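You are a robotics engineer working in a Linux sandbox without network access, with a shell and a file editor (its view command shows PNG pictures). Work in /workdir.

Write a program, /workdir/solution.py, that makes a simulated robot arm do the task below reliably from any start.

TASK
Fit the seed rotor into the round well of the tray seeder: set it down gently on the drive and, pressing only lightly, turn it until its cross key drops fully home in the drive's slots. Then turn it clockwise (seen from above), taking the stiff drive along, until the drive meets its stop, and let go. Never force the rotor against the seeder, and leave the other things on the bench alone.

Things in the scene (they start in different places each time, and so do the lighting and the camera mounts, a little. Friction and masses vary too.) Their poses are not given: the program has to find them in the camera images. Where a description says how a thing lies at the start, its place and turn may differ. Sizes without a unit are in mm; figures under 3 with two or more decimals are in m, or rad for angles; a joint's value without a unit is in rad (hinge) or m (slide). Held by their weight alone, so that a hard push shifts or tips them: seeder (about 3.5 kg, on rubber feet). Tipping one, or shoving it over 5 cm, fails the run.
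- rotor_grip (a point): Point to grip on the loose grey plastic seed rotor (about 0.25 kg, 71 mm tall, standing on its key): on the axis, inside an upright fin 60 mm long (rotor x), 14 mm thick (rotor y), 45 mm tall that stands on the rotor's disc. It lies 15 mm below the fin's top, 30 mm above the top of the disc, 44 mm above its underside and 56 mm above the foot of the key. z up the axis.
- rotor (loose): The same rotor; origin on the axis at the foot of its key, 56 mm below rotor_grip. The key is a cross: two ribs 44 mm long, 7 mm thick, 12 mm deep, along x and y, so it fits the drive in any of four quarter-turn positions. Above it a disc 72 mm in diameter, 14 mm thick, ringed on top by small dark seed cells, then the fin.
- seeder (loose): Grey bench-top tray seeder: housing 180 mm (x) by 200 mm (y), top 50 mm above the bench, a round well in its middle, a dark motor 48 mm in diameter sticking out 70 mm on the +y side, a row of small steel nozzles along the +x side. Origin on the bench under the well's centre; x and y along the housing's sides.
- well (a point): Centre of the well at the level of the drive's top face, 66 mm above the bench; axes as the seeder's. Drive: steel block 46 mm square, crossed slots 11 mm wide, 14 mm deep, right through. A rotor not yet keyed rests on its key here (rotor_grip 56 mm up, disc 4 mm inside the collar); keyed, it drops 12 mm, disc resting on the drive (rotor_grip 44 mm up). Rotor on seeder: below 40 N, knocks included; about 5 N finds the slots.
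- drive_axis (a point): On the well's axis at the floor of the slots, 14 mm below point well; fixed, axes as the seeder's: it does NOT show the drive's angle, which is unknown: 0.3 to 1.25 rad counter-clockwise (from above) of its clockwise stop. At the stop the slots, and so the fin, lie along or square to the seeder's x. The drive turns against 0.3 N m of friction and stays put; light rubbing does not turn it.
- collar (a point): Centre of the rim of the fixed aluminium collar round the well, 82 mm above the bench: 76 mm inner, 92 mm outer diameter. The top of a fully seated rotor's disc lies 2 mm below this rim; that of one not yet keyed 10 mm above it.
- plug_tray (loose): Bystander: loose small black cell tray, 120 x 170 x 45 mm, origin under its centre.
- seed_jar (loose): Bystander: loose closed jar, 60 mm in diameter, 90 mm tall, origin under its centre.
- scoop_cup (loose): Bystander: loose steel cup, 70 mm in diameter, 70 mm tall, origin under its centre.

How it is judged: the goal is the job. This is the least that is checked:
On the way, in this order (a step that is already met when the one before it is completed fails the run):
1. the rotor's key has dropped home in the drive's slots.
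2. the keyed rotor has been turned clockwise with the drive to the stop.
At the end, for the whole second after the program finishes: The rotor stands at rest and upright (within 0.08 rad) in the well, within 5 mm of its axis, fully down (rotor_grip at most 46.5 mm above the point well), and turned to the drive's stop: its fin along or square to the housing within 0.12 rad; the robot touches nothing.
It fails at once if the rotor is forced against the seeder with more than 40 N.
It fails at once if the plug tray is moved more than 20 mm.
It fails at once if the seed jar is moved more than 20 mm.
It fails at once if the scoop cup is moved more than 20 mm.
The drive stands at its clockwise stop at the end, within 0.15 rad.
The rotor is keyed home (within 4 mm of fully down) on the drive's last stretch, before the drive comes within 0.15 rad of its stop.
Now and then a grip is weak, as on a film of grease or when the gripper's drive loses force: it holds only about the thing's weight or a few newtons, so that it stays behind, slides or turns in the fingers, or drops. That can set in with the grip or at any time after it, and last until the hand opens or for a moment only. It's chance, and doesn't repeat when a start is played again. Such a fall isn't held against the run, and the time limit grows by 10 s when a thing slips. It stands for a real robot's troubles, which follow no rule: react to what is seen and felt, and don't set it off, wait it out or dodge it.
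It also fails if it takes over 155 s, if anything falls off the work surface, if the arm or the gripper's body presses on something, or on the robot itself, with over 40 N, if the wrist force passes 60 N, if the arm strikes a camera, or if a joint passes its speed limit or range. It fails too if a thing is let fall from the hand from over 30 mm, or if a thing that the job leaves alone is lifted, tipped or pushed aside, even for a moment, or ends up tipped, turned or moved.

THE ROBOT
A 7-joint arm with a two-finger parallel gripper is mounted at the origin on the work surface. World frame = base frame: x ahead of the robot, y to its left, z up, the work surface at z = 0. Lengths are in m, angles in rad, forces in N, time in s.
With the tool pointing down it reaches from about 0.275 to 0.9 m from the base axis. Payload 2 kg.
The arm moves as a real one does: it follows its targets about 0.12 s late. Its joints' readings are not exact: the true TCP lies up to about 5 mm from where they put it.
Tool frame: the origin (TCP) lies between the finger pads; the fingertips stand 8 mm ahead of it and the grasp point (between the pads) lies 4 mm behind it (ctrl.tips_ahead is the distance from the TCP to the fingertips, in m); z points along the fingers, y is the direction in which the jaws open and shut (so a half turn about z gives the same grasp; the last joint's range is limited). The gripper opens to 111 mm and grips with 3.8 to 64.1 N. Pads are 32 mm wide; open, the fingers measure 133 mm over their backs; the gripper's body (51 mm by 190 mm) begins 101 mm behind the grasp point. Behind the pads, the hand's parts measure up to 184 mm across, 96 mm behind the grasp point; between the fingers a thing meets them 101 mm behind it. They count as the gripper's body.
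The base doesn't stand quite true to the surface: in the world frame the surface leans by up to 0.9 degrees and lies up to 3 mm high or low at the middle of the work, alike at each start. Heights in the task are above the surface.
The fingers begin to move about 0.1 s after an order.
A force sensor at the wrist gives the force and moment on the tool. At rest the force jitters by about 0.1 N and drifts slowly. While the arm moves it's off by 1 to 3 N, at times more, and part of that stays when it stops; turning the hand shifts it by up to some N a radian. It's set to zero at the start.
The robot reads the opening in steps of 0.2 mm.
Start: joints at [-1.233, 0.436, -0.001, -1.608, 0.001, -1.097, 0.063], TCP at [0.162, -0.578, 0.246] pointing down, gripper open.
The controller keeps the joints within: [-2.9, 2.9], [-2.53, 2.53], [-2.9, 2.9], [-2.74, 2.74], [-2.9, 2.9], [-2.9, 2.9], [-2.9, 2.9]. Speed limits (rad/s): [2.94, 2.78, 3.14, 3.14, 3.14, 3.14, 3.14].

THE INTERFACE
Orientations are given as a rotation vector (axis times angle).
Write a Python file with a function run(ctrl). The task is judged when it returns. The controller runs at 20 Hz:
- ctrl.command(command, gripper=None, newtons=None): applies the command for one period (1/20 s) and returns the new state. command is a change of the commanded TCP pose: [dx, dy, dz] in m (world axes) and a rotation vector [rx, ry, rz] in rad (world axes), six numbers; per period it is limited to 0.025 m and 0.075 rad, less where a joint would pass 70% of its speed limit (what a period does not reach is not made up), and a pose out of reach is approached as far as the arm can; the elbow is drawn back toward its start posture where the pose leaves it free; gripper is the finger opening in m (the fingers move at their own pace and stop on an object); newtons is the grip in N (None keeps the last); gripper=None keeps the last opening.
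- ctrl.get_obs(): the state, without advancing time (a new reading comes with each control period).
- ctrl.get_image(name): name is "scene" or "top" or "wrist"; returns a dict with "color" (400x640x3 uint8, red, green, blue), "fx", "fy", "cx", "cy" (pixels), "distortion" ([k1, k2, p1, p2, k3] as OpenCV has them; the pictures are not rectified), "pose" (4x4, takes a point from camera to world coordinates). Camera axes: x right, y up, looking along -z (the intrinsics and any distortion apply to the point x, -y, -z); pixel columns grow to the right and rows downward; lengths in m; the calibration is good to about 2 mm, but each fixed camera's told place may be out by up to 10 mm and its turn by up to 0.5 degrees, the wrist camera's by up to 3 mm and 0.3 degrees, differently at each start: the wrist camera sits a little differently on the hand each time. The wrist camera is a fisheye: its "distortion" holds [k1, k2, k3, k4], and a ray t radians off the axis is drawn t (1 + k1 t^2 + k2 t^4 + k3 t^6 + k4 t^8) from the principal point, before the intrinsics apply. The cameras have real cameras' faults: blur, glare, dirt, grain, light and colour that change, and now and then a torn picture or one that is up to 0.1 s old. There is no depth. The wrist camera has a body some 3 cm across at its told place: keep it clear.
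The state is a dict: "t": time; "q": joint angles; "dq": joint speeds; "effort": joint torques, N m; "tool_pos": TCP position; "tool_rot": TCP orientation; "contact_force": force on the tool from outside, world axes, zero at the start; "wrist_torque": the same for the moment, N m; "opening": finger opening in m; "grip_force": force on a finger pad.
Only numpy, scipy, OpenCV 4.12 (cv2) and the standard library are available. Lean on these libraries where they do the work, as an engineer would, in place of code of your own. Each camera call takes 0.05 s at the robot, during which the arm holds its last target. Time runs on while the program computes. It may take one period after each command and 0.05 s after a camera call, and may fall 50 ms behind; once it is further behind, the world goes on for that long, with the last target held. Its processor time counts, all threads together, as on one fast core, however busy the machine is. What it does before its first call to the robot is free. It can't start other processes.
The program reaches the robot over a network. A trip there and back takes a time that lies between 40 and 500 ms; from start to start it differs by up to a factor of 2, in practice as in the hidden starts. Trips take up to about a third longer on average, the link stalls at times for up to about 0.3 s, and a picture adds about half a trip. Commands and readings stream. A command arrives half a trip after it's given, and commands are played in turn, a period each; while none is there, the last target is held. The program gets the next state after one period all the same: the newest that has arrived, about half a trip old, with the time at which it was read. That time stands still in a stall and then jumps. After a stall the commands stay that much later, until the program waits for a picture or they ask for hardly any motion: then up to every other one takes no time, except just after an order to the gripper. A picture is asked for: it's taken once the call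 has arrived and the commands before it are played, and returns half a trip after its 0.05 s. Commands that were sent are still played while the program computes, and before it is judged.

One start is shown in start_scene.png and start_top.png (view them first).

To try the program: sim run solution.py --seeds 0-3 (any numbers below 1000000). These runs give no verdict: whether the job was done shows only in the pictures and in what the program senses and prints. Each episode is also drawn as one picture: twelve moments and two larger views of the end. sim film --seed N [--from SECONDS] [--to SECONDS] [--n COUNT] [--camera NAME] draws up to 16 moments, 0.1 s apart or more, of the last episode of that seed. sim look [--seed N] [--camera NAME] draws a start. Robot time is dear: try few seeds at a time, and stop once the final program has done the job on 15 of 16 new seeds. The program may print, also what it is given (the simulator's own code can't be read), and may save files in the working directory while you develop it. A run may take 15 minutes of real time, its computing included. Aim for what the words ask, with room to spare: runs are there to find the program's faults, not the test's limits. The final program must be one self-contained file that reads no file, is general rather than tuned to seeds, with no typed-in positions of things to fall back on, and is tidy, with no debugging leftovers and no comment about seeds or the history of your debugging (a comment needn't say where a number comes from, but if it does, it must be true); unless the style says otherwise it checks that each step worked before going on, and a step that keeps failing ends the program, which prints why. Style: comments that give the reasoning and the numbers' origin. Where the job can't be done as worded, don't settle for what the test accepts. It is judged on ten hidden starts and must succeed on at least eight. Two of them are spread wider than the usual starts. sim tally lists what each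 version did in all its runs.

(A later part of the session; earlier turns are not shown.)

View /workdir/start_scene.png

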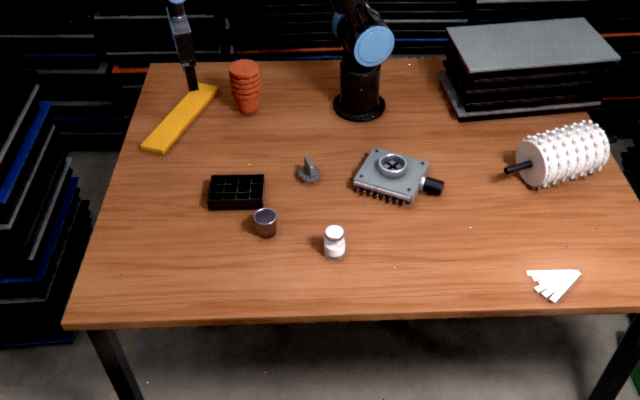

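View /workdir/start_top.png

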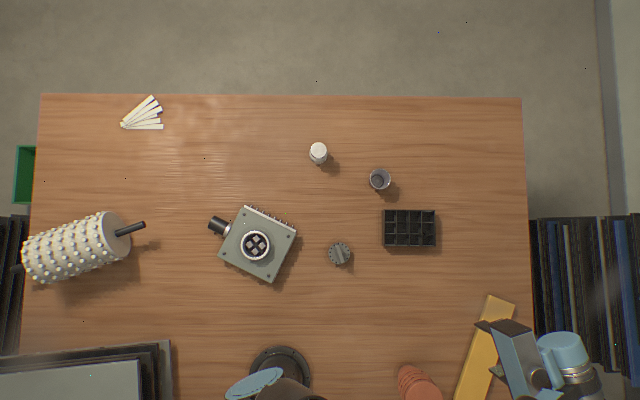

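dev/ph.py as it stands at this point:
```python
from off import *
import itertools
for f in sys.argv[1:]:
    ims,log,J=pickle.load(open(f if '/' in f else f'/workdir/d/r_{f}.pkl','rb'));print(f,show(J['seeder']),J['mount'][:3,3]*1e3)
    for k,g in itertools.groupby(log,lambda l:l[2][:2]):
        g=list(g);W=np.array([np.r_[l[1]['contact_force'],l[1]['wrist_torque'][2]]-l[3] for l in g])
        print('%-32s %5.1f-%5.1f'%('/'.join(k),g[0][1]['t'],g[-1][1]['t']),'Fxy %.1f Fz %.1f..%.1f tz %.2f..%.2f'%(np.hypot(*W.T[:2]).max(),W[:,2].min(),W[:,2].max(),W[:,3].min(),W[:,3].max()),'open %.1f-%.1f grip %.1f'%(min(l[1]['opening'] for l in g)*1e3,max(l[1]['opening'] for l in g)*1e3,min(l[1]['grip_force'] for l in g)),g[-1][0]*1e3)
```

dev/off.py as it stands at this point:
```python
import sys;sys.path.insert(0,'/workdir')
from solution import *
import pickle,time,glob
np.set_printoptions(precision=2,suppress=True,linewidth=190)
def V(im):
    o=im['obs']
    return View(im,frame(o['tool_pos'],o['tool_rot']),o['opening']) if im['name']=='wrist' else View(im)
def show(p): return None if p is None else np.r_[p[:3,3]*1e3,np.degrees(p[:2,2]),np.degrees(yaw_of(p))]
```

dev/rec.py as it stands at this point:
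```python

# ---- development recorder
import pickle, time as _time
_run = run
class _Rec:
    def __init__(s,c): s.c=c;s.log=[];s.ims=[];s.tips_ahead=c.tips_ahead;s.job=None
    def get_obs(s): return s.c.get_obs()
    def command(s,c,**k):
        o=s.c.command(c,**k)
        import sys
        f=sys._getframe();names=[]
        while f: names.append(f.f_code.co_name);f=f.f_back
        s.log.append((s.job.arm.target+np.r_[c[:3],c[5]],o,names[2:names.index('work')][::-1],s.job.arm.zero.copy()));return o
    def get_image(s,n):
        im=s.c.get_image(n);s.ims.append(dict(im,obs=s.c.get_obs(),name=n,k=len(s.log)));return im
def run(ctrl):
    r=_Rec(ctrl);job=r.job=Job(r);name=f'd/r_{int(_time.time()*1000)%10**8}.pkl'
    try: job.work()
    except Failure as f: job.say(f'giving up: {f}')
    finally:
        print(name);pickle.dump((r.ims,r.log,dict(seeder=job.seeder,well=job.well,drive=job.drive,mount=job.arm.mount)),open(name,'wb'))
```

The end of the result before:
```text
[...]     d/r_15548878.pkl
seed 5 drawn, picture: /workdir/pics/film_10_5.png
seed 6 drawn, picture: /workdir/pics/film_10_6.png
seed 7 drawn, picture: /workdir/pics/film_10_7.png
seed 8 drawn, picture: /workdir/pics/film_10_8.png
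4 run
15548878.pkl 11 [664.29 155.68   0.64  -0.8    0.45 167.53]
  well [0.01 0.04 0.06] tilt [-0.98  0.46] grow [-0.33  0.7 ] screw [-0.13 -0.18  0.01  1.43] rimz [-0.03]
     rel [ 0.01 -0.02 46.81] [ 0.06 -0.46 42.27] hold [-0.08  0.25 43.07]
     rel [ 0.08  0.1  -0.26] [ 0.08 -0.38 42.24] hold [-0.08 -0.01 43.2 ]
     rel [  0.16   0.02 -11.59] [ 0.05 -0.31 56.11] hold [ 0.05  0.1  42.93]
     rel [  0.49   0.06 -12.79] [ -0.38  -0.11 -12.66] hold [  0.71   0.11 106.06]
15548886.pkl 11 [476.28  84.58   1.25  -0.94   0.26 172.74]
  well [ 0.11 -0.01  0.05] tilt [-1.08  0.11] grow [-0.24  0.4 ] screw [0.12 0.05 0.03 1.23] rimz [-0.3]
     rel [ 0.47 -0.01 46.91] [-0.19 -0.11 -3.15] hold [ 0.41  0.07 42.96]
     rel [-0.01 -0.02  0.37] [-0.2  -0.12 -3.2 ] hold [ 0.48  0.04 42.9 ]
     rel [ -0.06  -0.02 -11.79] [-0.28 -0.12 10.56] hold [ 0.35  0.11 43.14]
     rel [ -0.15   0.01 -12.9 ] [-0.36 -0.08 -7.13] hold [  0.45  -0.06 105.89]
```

```bash
cd /workdir/dev; python3 ph.py 15548886 | tail -17
sed -i "s|name=f'd/r_{int(_time.time()\*1000)%10\*\*8}.pkl'|name=f'd/r_{int(abs(ctrl.get_obs()[\"dq\"]).sum()*1e12)%10**8}.pkl'|" rec.py; grep -n "name=" rec.py
cat > fault.py <<'E'

# ---- fault injection (development only): FAULTS = [(step, substep, periods into it, kind, periods it lasts)]
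_cmd=_Rec.command
def _faulty(s,c,**k):
    if not hasattr(s,'f'): s.f=list(FAULTS);s.n=0;s.left=None
    if s.left is not None:
        s.left-=1
        if k.get('gripper') is not None: s.left=None
        elif s.left==0: k=dict(gripper=0.0,newtons=GRIP_FORCE);s.left=None
    elif s.f and s.log and s.log[-1][2][:2]==list(s.f[0][:2]):
        s.n+=1
        if s.n>=s.f[0][2]:
            f=s.f.pop(0);s.n=0;s.left=f[4];print('INJECT',f,s.log[-1][1]['t'])
            k={'weak':dict(newtons=3.8),'loose':dict(gripper=.0146),'drop':dict(gripper=.017)}[f[3]]
    return _cmd(s,c,**k)
_Rec.command=_faulty
E
sed -i "s/names\[2:names.index('work')\]\[::-1\]/[n for n in names[:names.index('work')][::-1] if n not in('command','_faulty','step')]/" rec.py
cd ..; mk(){ (cat solution.py dev/rec.py; echo "FAULTS=$2"; cat dev/fault.py) > dev/$1.py; }
mk fa "[('lift','move_to_height',1,'loose',999),('find_slots','turn_back',5,'loose',999),('turn_to_stop','turn',12,'weak',999)]"
mk fb "[('carry','move',12,'drop',8)]"
sim run dev/fa.py --seeds 10; sim run dev/fb.py --seeds 11-13
```

```text
carry/move_to_height              25.9- 26.7 Fxy 0.7 Fz -1.0..0.9 tz -0.01..0.00 open 13.9-13.9 grip 19.9 [ 545.87 -297.82  157.25  130.62]
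carry/move                        26.7- 28.5 Fxy 1.8 Fz -0.6..2.0 tz -0.02..0.01 open 13.9-13.9 grip 19.9 [475.2   84.89 157.25 -65.87]
set_down/look_in_hand             28.5- 30.4 Fxy 1.8 Fz -0.7..1.3 tz -0.02..0.01 open 13.9-13.9 grip 19.9 [475.2   84.89 157.25 -65.87]
set_down/move                     30.4- 30.6 Fxy 0.5 Fz 0.0..0.5 tz -0.01..0.00 open 13.9-13.9 grip 19.9 [474.82  84.99 157.1  -65.85]
set_down/move_to_height           30.7- 31.7 Fxy 1.0 Fz -0.6..0.8 tz -0.02..0.00 open 13.9-13.9 grip 19.9 [474.82  84.99 118.2  -65.85]
set_down/lower                    31.7- 37.2 Fxy 0.8 Fz -0.3..4.5 tz -0.02..0.01 open 13.9-13.9 grip 19.9 [474.82  84.99 110.44 -65.85]
set_down/look_in_hand             37.2- 38.5 Fxy 1.8 Fz 5.2..10.0 tz -0.01..0.01 open 13.9-13.9 grip 19.9 [474.82  84.99 110.44 -65.85]
find_slots/turn_back              38.6- 40.2 Fxy 2.2 Fz 0.6..14.3 tz -0.06..0.01 open 13.9-13.9 grip 19.9 [474.8   84.9  110.66 174.17]
find_slots/settle                 40.2- 41.1 Fxy 0.7 Fz -0.7..0.4 tz -0.02..-0.00 open 13.9-13.9 grip 20.0 [474.8   84.9  110.66 174.17]
find_slots/lower                  41.1- 48.3 Fxy 1.2 Fz -0.6..7.3 tz -0.02..0.01 open 13.9-13.9 grip 20.0 [474.8   84.9   98.45 174.17]
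find_slots/look_in_hand           48.3- 49.6 Fxy 1.7 Fz 7.0..10.4 tz -0.03..-0.01 open 13.9-13.9 grip 20.0 [474.8   84.9   98.45 174.17]
turn_to_stop/turn                 49.7- 55.4 Fxy 3.5 Fz -3.4..17.0 tz -0.02..0.43 open 13.9-13.9 grip 20.0 [ 474.84   85.08   99.11 -251.07]
turn_to_stop/turn_back            55.5- 56.1 Fxy 4.3 Fz -1.9..3.2 tz 0.28..0.55 open 13.9-13.9 grip 20.0 [ 474.82   85.07   99.05 -136.65]
turn_to_stop/settle               56.3- 57.1 Fxy 2.8 Fz -0.1..0.5 tz -0.02..0.05 open 13.9-13.9 grip 20.0 [ 474.82   85.07   99.05 -136.65]
let_go/set_fingers                57.2- 58.1 Fxy 0.4 Fz -0.5..1.8 tz -0.01..0.00 open 13.9-49.9 grip 0.0 [ 474.82   85.07   99.05 -136.65]
let_go/move_to_height             58.1- 58.7 Fxy 0.8 Fz 1.3..2.1 tz -0.02..-0.01 open 49.9-49.9 grip 0.0 [ 474.82   85.07  160.05 -136.65]
let_go/inspect                    58.7- 60.5 Fxy 0.8 Fz 0.5..2.6 tz -0.02..0.00 open 49.9-49.9 grip 0.0 [ 474.82   85.07  160.46 -136.65]
15:        im=s.c.get_image(n);s.ims.append(dict(im,obs=s.c.get_obs(),name=n,k=len(s.log)));return im
17:    r=_Rec(ctrl);job=r.job=Job(r);name=f'd/r_{int(abs(ctrl.get_obs()["dq"]).sum()*1e12)%10**8}.pkl'
seed 10: ran (90.33 s, 0.38 s of it while the program computed)
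  peaks (forces smoothed over 0.04 s; joint_speed as a share of its limit): {'wrist_N': 9.35, 'joint_speed': 0.35}
  printed:
      15.1 s  well at [598. 125.  65.] mm, drive 0.76 rad from its stop, fit 0.98
      19.5 s  rotor at [ 404. -242.   -2.] mm
    INJECT ('lift', 'move_to_height', 1, 'loose', 999) 23.6583
      25.9 s  setback: the rotor slid 11 mm on lifting, tilt 0.01 rad
      49.4 s  set down 0.3 mm above the drive with 6.0 N
    INJECT ('find_slots', 'turn_back', 5, 'loose', 999) 49.6333
      55.4 s  setback: the key binds
    INJECT ('turn_to_stop', 'turn', 12, 'weak', 999) 64.175
      65.1 s  setback: the fingers stand at 17.1 mm instead of on the fin
      83.2 s  stop felt 0.139 rad past square, 0.40 N m
      88.5 s  done: key 12.7 mm down, fin +0.012 rad from square, tilt 0.007 rad
    d/r_23523464.pkl
seed 10 drawn, picture: /workdir/pics/film_11_10.png
1 run
seed 11: ran (76.83 s, 0.52 s of it while the program computed)
  peaks (forces smoothed over 0.04 s; joint_speed as a share of its limit): {'wrist_N': 11.39, 'joint_speed': 0.35}
  printed:
      14.4 s  well at [467. 173.  64.] mm, drive 1.11 rad from its stop, fit 0.98
      19.2 s  rotor at [ 497. -355.    0.] mm
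    INJECT ('carry', 'move', 12, 'drop', 8) 26.25
      27.2 s  setback: the fingers stand at 10.7 mm instead of on the fin
      36.8 s  rotor at [ 493. -237.   -0.] mm
      53.4 s  set down 0.3 mm above the drive with 7.6 N
      63.6 s  key 11.4 mm down after 0.24 rad, with 7.2 N
      70.4 s  stop felt 0.108 rad past square, 0.41 N m
      75.2 s  done: key 12.6 mm down, fin +0.004 rad from square, tilt 0.005 rad
    d/r_79665098.pkl
seed 12: ran (76.31 s, 0.4 s of it while the program computed)
  peaks (forces smoothed over 0.04 s; joint_speed as a share of its limit): {'wrist_N': 9.16, 'joint_speed': 0.35}
  printed:
      14.8 s  well at [463. 243.  66.] mm, drive 0.92 rad from its stop, fit 0.98
      18.7 s  rotor at [ 526. -114.    2.] mm
    INJECT ('carry', 'move', 12, 'drop', 8) 26.2083
      27.1 s  setback: the fingers stand at 6.4 mm instead of on the fin
      37.3 s  rotor at [503.  16.   2.] mm
      54.2 s  set down 0.5 mm above the drive with 6.8 N
      63.6 s  key 11.3 mm down after 0.24 rad, with 7.5 N
      69.7 s  stop felt 0.106 rad past square, 0.41 N m
      74.6 s  done: key 12.0 mm down, fin -0.001 rad from square, tilt 0.007 rad
    d/r_20540294.pkl
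seed 13: ran (92.23 s, 0.38 s of it while the program computed)
  peaks (forces smoothed over 0.04 s; joint_speed as a share of its limit): {'wrist_N': 4.58, 'joint_speed': 0.35}
  printed:
      17.1 s  well at [506.  94.  67.] mm, drive 1.18 rad from its stop, fit 0.98
      21.2 s  rotor at [ 463. -184.    1.] mm
    INJECT ('carry', 'move', 12, 'drop', 8) 29.7833
      31.0 s  setback: the fingers stand at 7.6 mm instead of on the fin
      42.5 s  rotor at [ 477. -101.    1.] mm
      62.6 s  set down 0.4 mm above the drive with 3.6 N
      75.5 s  key 11.4 mm down after 0.24 rad, with 6.4 N
      84.4 s  stop felt 0.112 rad past square, 0.41 N m
      90.4 s  done: key 12.6 mm down, fin +0.000 rad from square, tilt 0.010 rad
    d/r_75323179.pkl
seed 11 drawn, picture: /workdir/pics/film_14_11.png
seed 12 drawn, picture: /workdir/pics/film_14_12.png
seed 13 drawn, picture: /workdir/pics/film_14_13.png
3 run
```

```bash
cd /workdir/dev; python3 ph.py 23523464 | tail -48; cat > t7.py <<'E'
from off import *
ims,log,J=pickle.load(open('/workdir/d/r_23523464.pkl','rb'))
for im in ims[8:]:
    v=V(im).corrected(J['mount']);c=v.hand[:3,3]
    p=see_rotor(v,c,c[2]-(.044 if v.opening<.02 else .105)+np.array([-.012,0,.012]),.01)
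    print('%.1f'%im['obs']['t'],show(p),'hand',np.degrees(yaw_of(v.hand)))
print(np.degrees(yaw_of(J['seeder'])),np.degrees(yaw_of(J['seeder'])+J['drive']))
for l in log[::5]:
    o=l[1]
    if 49<o['t']<56 or 74<o['t']<85: print('%.2f'%o['t'],l[2][1:2],l[0]*1e3,'%.1f %.3f'%(o['tool_pos'][2]*1e3,yaw_of(frame(o['tool_pos'],o['tool_rot']))),np.r_[o['contact_force'],o['wrist_torque'][2]]-l[3],'%.1f %.1f'%(o['opening']*1e3,o['grip_force']))
E
python3 t7.py
```

```text
grasp/set_fingers                 31.0- 31.3 Fxy 0.3 Fz -0.2..0.1 tz -0.00..0.00 open 49.9-49.9 grip 0.0 [  404.56  -242.03   103.07 -1986.43]
grasp/move                        31.3- 32.1 Fxy 0.5 Fz -0.3..0.9 tz -0.01..0.01 open 49.9-49.9 grip 0.0 [  404.56  -242.03    42.37 -1986.43]
grasp/settle                      32.1- 32.9 Fxy 0.8 Fz -0.9..0.5 tz -0.00..0.01 open 49.9-49.9 grip 0.0 [  404.56  -242.03    42.37 -1986.43]
grasp/set_fingers                 33.0- 34.0 Fxy 0.7 Fz -0.0..3.3 tz 0.00..0.02 open 13.9-49.9 grip 0.0 [  404.56  -242.03    42.37 -1986.43]
lift/move_to_height               34.0- 34.2 Fxy 0.9 Fz 4.6..5.0 tz 0.01..0.02 open 13.9-13.9 grip 20.0 [  404.56  -242.03    54.37 -1986.43]
lift/look_in_hand                 34.2- 36.0 Fxy 1.0 Fz -1.8..4.5 tz -0.01..0.02 open 13.9-13.9 grip 19.9 [  404.56  -242.03    54.37 -1986.43]
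carry/move_to_height              36.0- 36.7 Fxy 0.9 Fz -2.5..-0.4 tz -0.01..0.01 open 13.9-13.9 grip 19.9 [  404.56  -242.03   155.31 -1986.43]
carry/move                        36.8- 39.4 Fxy 1.7 Fz -2.3..0.7 tz -0.01..0.03 open 13.9-13.9 grip 19.9 [597.54 124.75 155.31 158.12]
set_down/look_in_hand             39.4- 41.3 Fxy 1.2 Fz -1.7..-0.4 tz -0.01..0.02 open 13.9-13.9 grip 19.9 [597.54 124.75 155.31 158.12]
set_down/move                     41.3- 41.5 Fxy 0.2 Fz -0.1..-0.0 tz -0.01..0.00 open 13.9-13.9 grip 19.9 [597.96 124.95 155.25 158.74]
set_down/move_to_height           41.6- 42.5 Fxy 0.5 Fz -0.3..0.5 tz -0.01..0.01 open 13.9-13.9 grip 19.9 [597.96 124.95 117.54 158.74]
set_down/lower                    42.6- 48.0 Fxy 0.8 Fz -0.4..3.7 tz -0.02..0.01 open 13.9-13.9 grip 19.9 [597.96 124.95 109.83 158.74]
set_down/look_in_hand             48.0- 49.4 Fxy 1.6 Fz 4.7..9.0 tz -0.02..-0.01 open 13.9-13.9 grip 19.9 [597.96 124.95 109.83 158.74]
find_slots/turn_back              49.5- 51.0 Fxy 1.4 Fz 2.7..9.6 tz -0.04..0.00 open 13.9-14.5 grip 0.1 [597.9  125.04 109.8  397.45]
find_slots/settle                 51.0- 51.9 Fxy 0.8 Fz 2.5..3.7 tz -0.02..-0.01 open 14.5-14.7 grip 0.0 [597.9  125.04 109.8  397.45]
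find_slots/lower                  52.0- 52.0 Fxy 0.2 Fz 3.5..3.5 tz -0.01..-0.01 open 14.5-14.5 grip 0.0 [597.9  125.04 109.8  397.45]
find_slots/turn_back              52.0- 52.5 Fxy 0.5 Fz 3.2..3.6 tz -0.01..0.01 open 14.5-14.5 grip 0.0 [597.88 125.07 109.78 477.45]
find_slots/settle                 52.6- 53.6 Fxy 1.2 Fz 2.7..4.4 tz -0.02..0.00 open 14.5-14.5 grip 0.0 [597.88 125.07 109.78 477.45]
find_slots/lower                  53.7- 53.7 Fxy 0.7 Fz 3.4..3.4 tz -0.01..-0.01 open 14.5-14.5 grip 0.1 [597.88 125.07 109.78 477.45]
find_slots/turn_back              53.7- 54.2 Fxy 0.6 Fz 2.8..3.3 tz -0.02..-0.01 open 14.5-14.5 grip 0.0 [597.85 125.09 109.75 557.45]
find_slots/settle                 54.3- 55.3 Fxy 3.6 Fz 3.0..12.2 tz -0.32..-0.01 open 14.5-14.7 grip 0.0 [597.85 125.09 109.75 557.45]
find_slots/lower                  55.3- 55.3 Fxy 1.6 Fz 6.5..6.5 tz -0.30..-0.30 open 14.7-14.7 grip 8.2 [597.85 125.09 109.75 557.45]
find_slots/turn_back              55.4- 55.4 Fxy 1.6 Fz 4.5..4.5 tz -0.30..-0.30 open 14.7-14.7 grip 7.9 [597.85 125.1  109.75 564.95]
put_back/look_in_hand             55.5- 56.9 Fxy 4.0 Fz 3.7..8.8 tz -0.30..-0.29 open 14.7-14.7 grip 7.8 [597.85 125.1  109.75 564.95]
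let_go/set_fingers                57.0- 57.9 Fxy 4.3 Fz 3.2..8.9 tz -0.30..0.00 open 14.7-49.9 grip 0.0 [597.85 125.1  109.75 564.95]
let_go/move_to_height             57.9- 58.5 Fxy 0.5 Fz 3.2..3.7 tz -0.01..0.00 open 49.9-49.9 grip 0.0 [597.85 125.1  170.75 564.95]
let_go/inspect                    58.6- 60.3 Fxy 0.6 Fz 1.8..4.9 tz -0.02..0.00 open 49.9-49.9 grip 0.0 [597.85 125.1  158.84 564.95]
grasp/move                        60.4- 60.6 Fxy 0.2 Fz -0.1..0.1 tz -0.00..0.00 open 49.9-49.9 grip 0.0 [597.26 124.58 158.86 524.45]
grasp/set_fingers                 60.6- 60.8 Fxy 0.3 Fz -0.3..-0.1 tz -0.01..0.00 open 49.9-49.9 grip 0.0 [597.26 124.58 158.86 524.45]
grasp/move                        60.8- 61.7 Fxy 0.7 Fz -0.4..0.2 tz -0.01..0.01 open 49.9-49.9 grip 0.0 [597.26 124.58  96.98 524.45]
grasp/settle                      61.7- 62.7 Fxy 0.6 Fz -0.4..0.4 tz -0.01..0.01 open 49.9-49.9 grip 0.0 [597.26 124.58  96.98 524.45]
grasp/set_fingers                 62.8- 63.6 Fxy 2.6 Fz -0.2..5.7 tz -0.09..0.01 open 13.9-49.9 grip 0.0 [597.26 124.58  96.98 524.45]
turn_to_stop/turn                 63.6- 65.1 Fxy 1.7 Fz -1.0..4.0 tz -0.07..0.19 open 13.9-17.1 grip 3.8 [597.21 124.74  96.97  16.95]
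put_back/look_in_hand             65.1- 67.0 Fxy 2.3 Fz 1.8..9.9 tz 0.18..0.29 open 17.3-23.7 grip 4.4 [597.21 124.74  96.97  16.95]
let_go/set_fingers                67.0- 67.9 Fxy 1.3 Fz 2.1..8.6 tz -0.01..0.34 open 18.7-49.9 grip 0.0 [597.21 124.74  96.97  16.95]
let_go/move_to_height             67.9- 68.6 Fxy 0.5 Fz 1.8..2.7 tz -0.01..0.01 open 49.9-49.9 grip 0.0 [597.21 124.74 157.97  16.95]
let_go/inspect                    68.6- 70.5 Fxy 0.8 Fz 1.0..3.1 tz -0.01..0.02 open 49.9-49.9 grip 0.0 [597.21 124.74 157.75  16.95]
grasp/move                        70.5- 70.7 Fxy 0.3 Fz -0.2..0.0 tz -0.01..0.00 open 49.9-49.9 grip 0.0 [597.25 124.74 157.82 204.59]
grasp/set_fingers                 70.8- 71.0 Fxy 0.3 Fz -0.0..0.3 tz -0.02..0.00 open 49.9-49.9 grip 0.0 [597.25 124.74 157.82 204.59]
grasp/move                        71.1- 71.8 Fxy 0.7 Fz -0.3..1.1 tz -0.03..-0.00 open 49.9-49.9 grip 0.0 [597.25 124.74  96.99 204.59]
grasp/settle                      71.9- 72.8 Fxy 0.7 Fz -1.3..1.3 tz -0.02..-0.00 open 49.9-49.9 grip 0.0 [597.25 124.74  96.99 204.59]
grasp/set_fingers                 72.8- 73.8 Fxy 1.9 Fz -0.2..3.6 tz -0.06..-0.00 open 13.9-49.9 grip 0.0 [597.25 124.74  96.99 204.59]
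turn_to_stop/turn                 73.8- 83.2 Fxy 3.7 Fz 0.9..4.0 tz -0.03..0.41 open 13.9-14.3 grip 15.9 [ 597.27  124.87   96.99 -495.48]
turn_to_stop/turn_back            83.2- 84.2 Fxy 3.0 Fz 1.1..3.1 tz -0.01..0.41 open 13.9-14.5 grip 15.9 [ 597.25  124.82   96.99 -351.01]
turn_to_stop/settle               84.2- 85.0 Fxy 0.9 Fz 0.7..1.4 tz -0.03..-0.01 open 13.9-13.9 grip 15.9 [ 597.25  124.82   96.99 -351.01]
let_go/set_fingers                85.1- 86.0 Fxy 0.9 Fz 0.7..2.7 tz -0.02..-0.01 open 13.9-49.9 grip 0.0 [ 597.25  124.82   96.99 -351.01]
let_go/move_to_height             86.0- 86.6 Fxy 0.9 Fz 1.4..2.3 tz -0.02..-0.01 open 49.9-49.9 grip 0.0 [ 597.25  124.82  157.99 -351.01]
let_go/inspect                    86.6- 88.5 Fxy 0.9 Fz 1.0..3.5 tz -0.03..0.01 open 49.9-49.9 grip 0.0 [ 597.25  124.82  158.   -351.01]
30.6 [ 405.06 -242.12   -1.63   -0.64    0.12   66.19] hand -114.55703339848057
35.8 [ 405.   -241.88   10.51   -0.2     0.11   66.84] hand -113.80215962477048
41.1 [597.02 124.79 111.02   0.05  -0.24   9.72] hand 9.088891423153015
49.2 [597.72 124.8   65.64   0.08  -0.19   9.69] hand 9.06916311583785
56.7 [597.43 124.48  53.7   -0.11   0.08  30.94] hand 32.34578639039124
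60.1 [597.49 124.52  53.11  -0.27   0.1   30.04] hand 32.34244223359235
66.9 None hand 0.9072347571693302
70.3 [597.5  124.73  52.85  -0.36   0.    11.72] hand 0.9682736260877873
88.4 [597.78 124.88  52.48  -0.33  -0.06 160.57] hand -20.108141604719197
159.88507369950761 203.38373626495107
49.45 ['turn_back'] [597.96 124.95 109.83 166.24] 109.9 0.158 [-0.89  0.06  5.78 -0.01] 13.9 19.9
49.69 ['turn_back'] [597.95 124.97 109.83 203.74] 109.9 0.158 [-0.61  0.18  5.67 -0.01] 13.9 19.9
49.93 ['turn_back'] [597.94 124.98 109.84 241.24] 109.9 0.161 [-0.42 -0.04  4.92 -0.02] 13.9 19.9
50.17 ['turn_back'] [597.93 125.   109.84 278.74] 109.7 0.190 [-0.99 -0.99  9.57 -0.04] 13.9 19.9
50.38 ['turn_back'] [597.92 125.01 109.84 316.24] 109.0 0.222 [ 0.18  0.2   2.93 -0.02] 14.5 0.3
50.67 ['turn_back'] [597.91 125.02 109.82 353.74] 109.8 0.265 [ 0.03 -0.    3.17 -0.02] 14.5 0.3
50.92 ['turn_back'] [597.9  125.04 109.81 391.24] 109.9 0.302 [ 0.14 -0.45  2.85  0.  ] 14.5 0.2
51.11 ['settle'] [597.9  125.04 109.8  397.45] 109.9 0.331 [-0.17 -0.28  2.98 -0.02] 14.5 0.3
51.43 ['settle'] [597.9  125.04 109.8  397.45] 109.9 0.373 [ 0.19 -0.06  3.03 -0.02] 14.5 0.3
51.69 ['settle'] [597.9  125.04 109.8  397.45] 109.9 0.395 [ 0.27  0.46  3.34 -0.01] 14.5 0.0
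51.91 ['settle'] [597.9  125.04 109.8  397.45] 109.9 0.398 [-0.25 -0.1   3.22 -0.01] 14.5 0.0
52.12 ['turn_back'] [597.89 125.05 109.79 427.45] 110.6 0.397 [0.35 0.01 3.47 0.  ] 14.5 0.0
52.43 ['turn_back'] [597.88 125.06 109.78 464.95] 110.0 0.397 [ 0.2  -0.12  3.3  -0.  ] 14.5 0.0
52.69 ['settle'] [597.88 125.07 109.78 477.45] 109.9 0.399 [0.34 0.07 3.37 0.  ] 14.5 0.0
52.92 ['settle'] [597.88 125.07 109.78 477.45] 109.8 0.429 [-0.02 -0.23  3.95 -0.02] 14.5 0.4
53.10 ['settle'] [597.88 125.07 109.78 477.45] 109.3 0.456 [ 0.58  0.51  4.11 -0.02] 14.5 0.5
53.43 ['settle'] [597.88 125.07 109.78 477.45] 109.6 0.478 [ 0.42  0.88  3.12 -0.02] 14.5 0.2
53.68 ['lower'] [597.88 125.07 109.78 477.45] 110.0 0.477 [-0.21  0.63  3.36 -0.01] 14.5 0.1
53.92 ['turn_back'] [597.87 125.08 109.76 514.95] 110.6 0.477 [-0.01  0.5   2.9  -0.01] 14.5 0.0
54.19 ['turn_back'] [597.85 125.09 109.75 552.45] 110.0 0.477 [ 0.21  0.42  3.1  -0.01] 14.5 0.0
54.37 ['settle'] [597.85 125.09 109.75 557.45] 109.9 0.478 [ 0.04  0.41  3.   -0.02] 14.5 0.0
54.64 ['settle'] [597.85 125.09 109.75 557.45] 109.8 0.511 [-2.72 -0.19 10.52 -0.19] 14.7 5.0
54.94 ['settle'] [597.85 125.09 109.75 557.45] 109.8 0.551 [-2.53  0.72 10.92 -0.31] 14.7 8.6
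55.18 ['settle'] [597.85 125.09 109.75 557.45] 109.8 0.556 [-1.95  0.9   9.38 -0.31] 14.7 8.5
55.43 ['turn_back'] [597.85 125.1  109.75 564.95] 109.9 0.557 [-0.84  1.36  4.51 -0.3 ] 14.7 7.9
55.68 ['look_in_hand'] [597.85 125.1  109.75 564.95] 109.9 0.557 [-1.56  1.2   6.04 -0.3 ] 14.7 8.0
55.92 ['look_in_hand'] [597.85 125.1  109.75 564.95] 109.9 0.557 [-2.93  1.33  7.37 -0.29] 14.7 8.0
74.22 ['turn'] [597.25 124.78  96.99  47.09] 97.3 0.204 [-0.52  0.02  3.59 -0.01] 13.9 15.9
74.44 ['turn'] [597.26 124.81  96.99 -40.41] 97.2 0.151 [-0.32 -0.16  3.39  0.29] 13.9 15.9
74.64 ['turn'] [ 597.26  124.83   97.   -127.91] 97.1 0.086 [ 0.66 -1.12  3.27  0.3 ] 13.9 15.9
74.96 ['turn'] [ 597.27  124.86   97.01 -215.41] 97.0 0.002 [ 0.81 -0.99  1.99  0.29] 13.9 15.9
75.20 ['turn'] [ 597.28  124.88   97.01 -302.91] 97.0 -0.081 [ 0.95 -0.78  2.69  0.3 ] 13.9 15.9
75.38 ['turn'] [ 597.29  124.9    97.01 -390.41] 97.0 -0.145 [ 0.53 -0.87  2.04  0.3 ] 13.9 15.9
75.71 ['turn'] [ 597.3   124.91   97.01 -431.11] 96.9 -0.259 [ 0.8  -1.56  2.51  0.29] 13.9 15.9
75.97 ['turn'] [ 597.3   124.91   97.01 -431.36] 96.9 -0.353 [-0.29 -1.35  2.32  0.3 ] 13.9 15.9
76.22 ['turn'] [ 597.3   124.91   97.01 -431.61] 96.9 -0.426 [-0.36 -1.28  2.95  0.29] 13.9 15.9
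76.44 ['turn'] [ 597.3   124.91   97.01 -437.53] 96.3 -0.431 [-0.58 -2.19  3.46  0.29] 13.9 15.9
76.63 ['turn'] [ 597.3   124.91   97.02 -437.8 ] 96.5 -0.432 [-1.11 -1.22  0.98  0.28] 13.9 15.9
76.90 ['turn'] [ 597.3   124.91   97.01 -439.59] 96.9 -0.434 [-1.29 -1.02  1.18  0.29] 13.9 15.9
77.19 ['turn'] [ 597.3   124.91   97.   -443.55] 96.9 -0.438 [-1.86 -1.31  1.23  0.29] 13.9 15.9
77.47 ['turn'] [ 597.3   124.91   96.99 -443.96] 97.0 -0.438 [-1.86 -1.24  1.54  0.3 ] 13.9 15.9
77.69 ['turn'] [ 597.3   124.91   96.98 -446.96] 97.0 -0.442 [-2.15 -1.3   1.55  0.29] 13.9 15.9
77.90 ['turn'] [ 597.3   124.91   96.98 -449.52] 97.0 -0.444 [-2.17 -1.42  1.72  0.29] 13.9 15.9
78.17 ['turn'] [ 597.3   124.91   96.97 -450.32] 97.0 -0.445 [-2.4  -1.72  2.1   0.29] 13.9 15.9
78.41 ['turn'] [ 597.3   124.91   96.97 -453.51] 97.0 -0.448 [-2.5  -1.69  2.26  0.29] 13.9 15.9
78.67 ['turn'] [ 597.29  124.91   96.97 -455.53] 97.0 -0.450 [-3.01 -1.51  2.35  0.29] 13.9 15.9
78.98 ['turn'] [ 597.29  124.92   96.97 -457.68] 97.0 -0.453 [-2.55 -1.7   2.35  0.29] 13.9 15.9
79.21 ['turn'] [ 597.28  124.92   96.97 -460.76] 97.0 -0.455 [-2.2  -2.26  2.61  0.29] 13.9 15.9
79.47 ['turn'] [ 597.28  124.91   96.97 -461.71] 97.0 -0.456 [-2.46 -2.18  2.38  0.3 ] 13.9 15.9
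79.71 ['turn'] [ 597.28  124.91   96.97 -464.72] 97.0 -0.459 [-2.45 -2.11  2.85  0.29] 13.9 15.9
79.97 ['turn'] [ 597.27  124.91   96.97 -467.02] 97.0 -0.461 [-2.55 -2.26  2.43  0.28] 13.9 15.9
80.20 ['turn'] [ 597.27  124.91   96.97 -468.49] 97.0 -0.463 [-2.58 -2.18  2.78  0.29] 13.9 15.9
80.48 ['turn'] [ 597.27  124.91   96.97 -471.85] 97.0 -0.466 [-2.26 -2.54  2.94  0.29] 13.9 15.9
80.67 ['turn'] [ 597.27  124.9    96.98 -473.21] 97.0 -0.467 [-2.49 -2.46  2.97  0.29] 13.9 15.9
80.94 ['turn'] [ 597.26  124.9    96.98 -475.34] 97.0 -0.470 [-1.98 -2.49  3.19  0.3 ] 13.9 15.9
81.23 ['turn'] [ 597.26  124.9    96.98 -478.33] 97.0 -0.473 [-1.86 -2.72  2.81  0.34] 13.9 15.9
81.41 ['turn'] [ 597.26  124.89   96.99 -479.14] 97.0 -0.473 [-1.66 -2.63  3.13  0.34] 13.9 15.9
81.72 ['turn'] [ 597.27  124.89   96.99 -482.48] 97.0 -0.477 [-1.52 -2.75  2.77  0.37] 14.1 15.9
81.97 ['turn'] [ 597.27  124.89   96.99 -484.49] 97.0 -0.479 [-1.33 -2.84  2.59  0.37] 14.1 15.9
82.22 ['turn'] [ 597.27  124.88   96.99 -485.33] 97.0 -0.480 [-1.07 -2.73  2.4   0.38] 14.1 15.9
82.44 ['turn'] [ 597.27  124.88   96.99 -489.21] 97.0 -0.483 [-1.29 -2.52  2.53  0.38] 14.1 15.9
82.71 ['turn'] [ 597.27  124.87   96.99 -490.71] 97.0 -0.485 [-1.21 -2.66  2.45  0.38] 14.3 15.9
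82.94 ['turn'] [ 597.27  124.87   96.99 -493.81] 97.0 -0.488 [-1.24 -2.28  2.58  0.4 ] 14.3 15.9
83.22 ['turn_back'] [ 597.27  124.86   96.99 -487.98] 97.0 -0.490 [-1.22 -2.26  2.42  0.41] 14.3 15.9
83.47 ['turn_back'] [ 597.26  124.85   96.99 -450.48] 97.0 -0.492 [-1.06 -2.2   2.3   0.4 ] 14.3 15.9
83.67 ['turn_back'] [ 597.26  124.84   96.99 -412.98] 97.0 -0.495 [-1.55 -2.01  3.09  0.4 ] 14.5 15.9
83.97 ['turn_back'] [ 597.25  124.83   96.99 -375.48] 97.0 -0.461 [-1.2  -2.15  2.4   0.04] 13.9 15.9
84.22 ['settle'] [ 597.25  124.82   96.99 -351.01] 97.0 -0.423 [-0.51  0.06  0.99 -0.02] 13.9 15.9
84.44 ['settle'] [ 597.25  124.82   96.99 -351.01] 97.0 -0.389 [-0.01  0.67  1.12 -0.02] 13.9 15.9
84.67 ['settle'] [ 597.25  124.82   96.99 -351.01] 97.0 -0.356 [ 0.02  0.58  0.7  -0.02] 13.9 15.9
84.97 ['settle'] [ 597.25  124.82   96.99 -351.01] 97.1 -0.350 [-0.09  0.58  1.22 -0.01] 13.9 15.9
```

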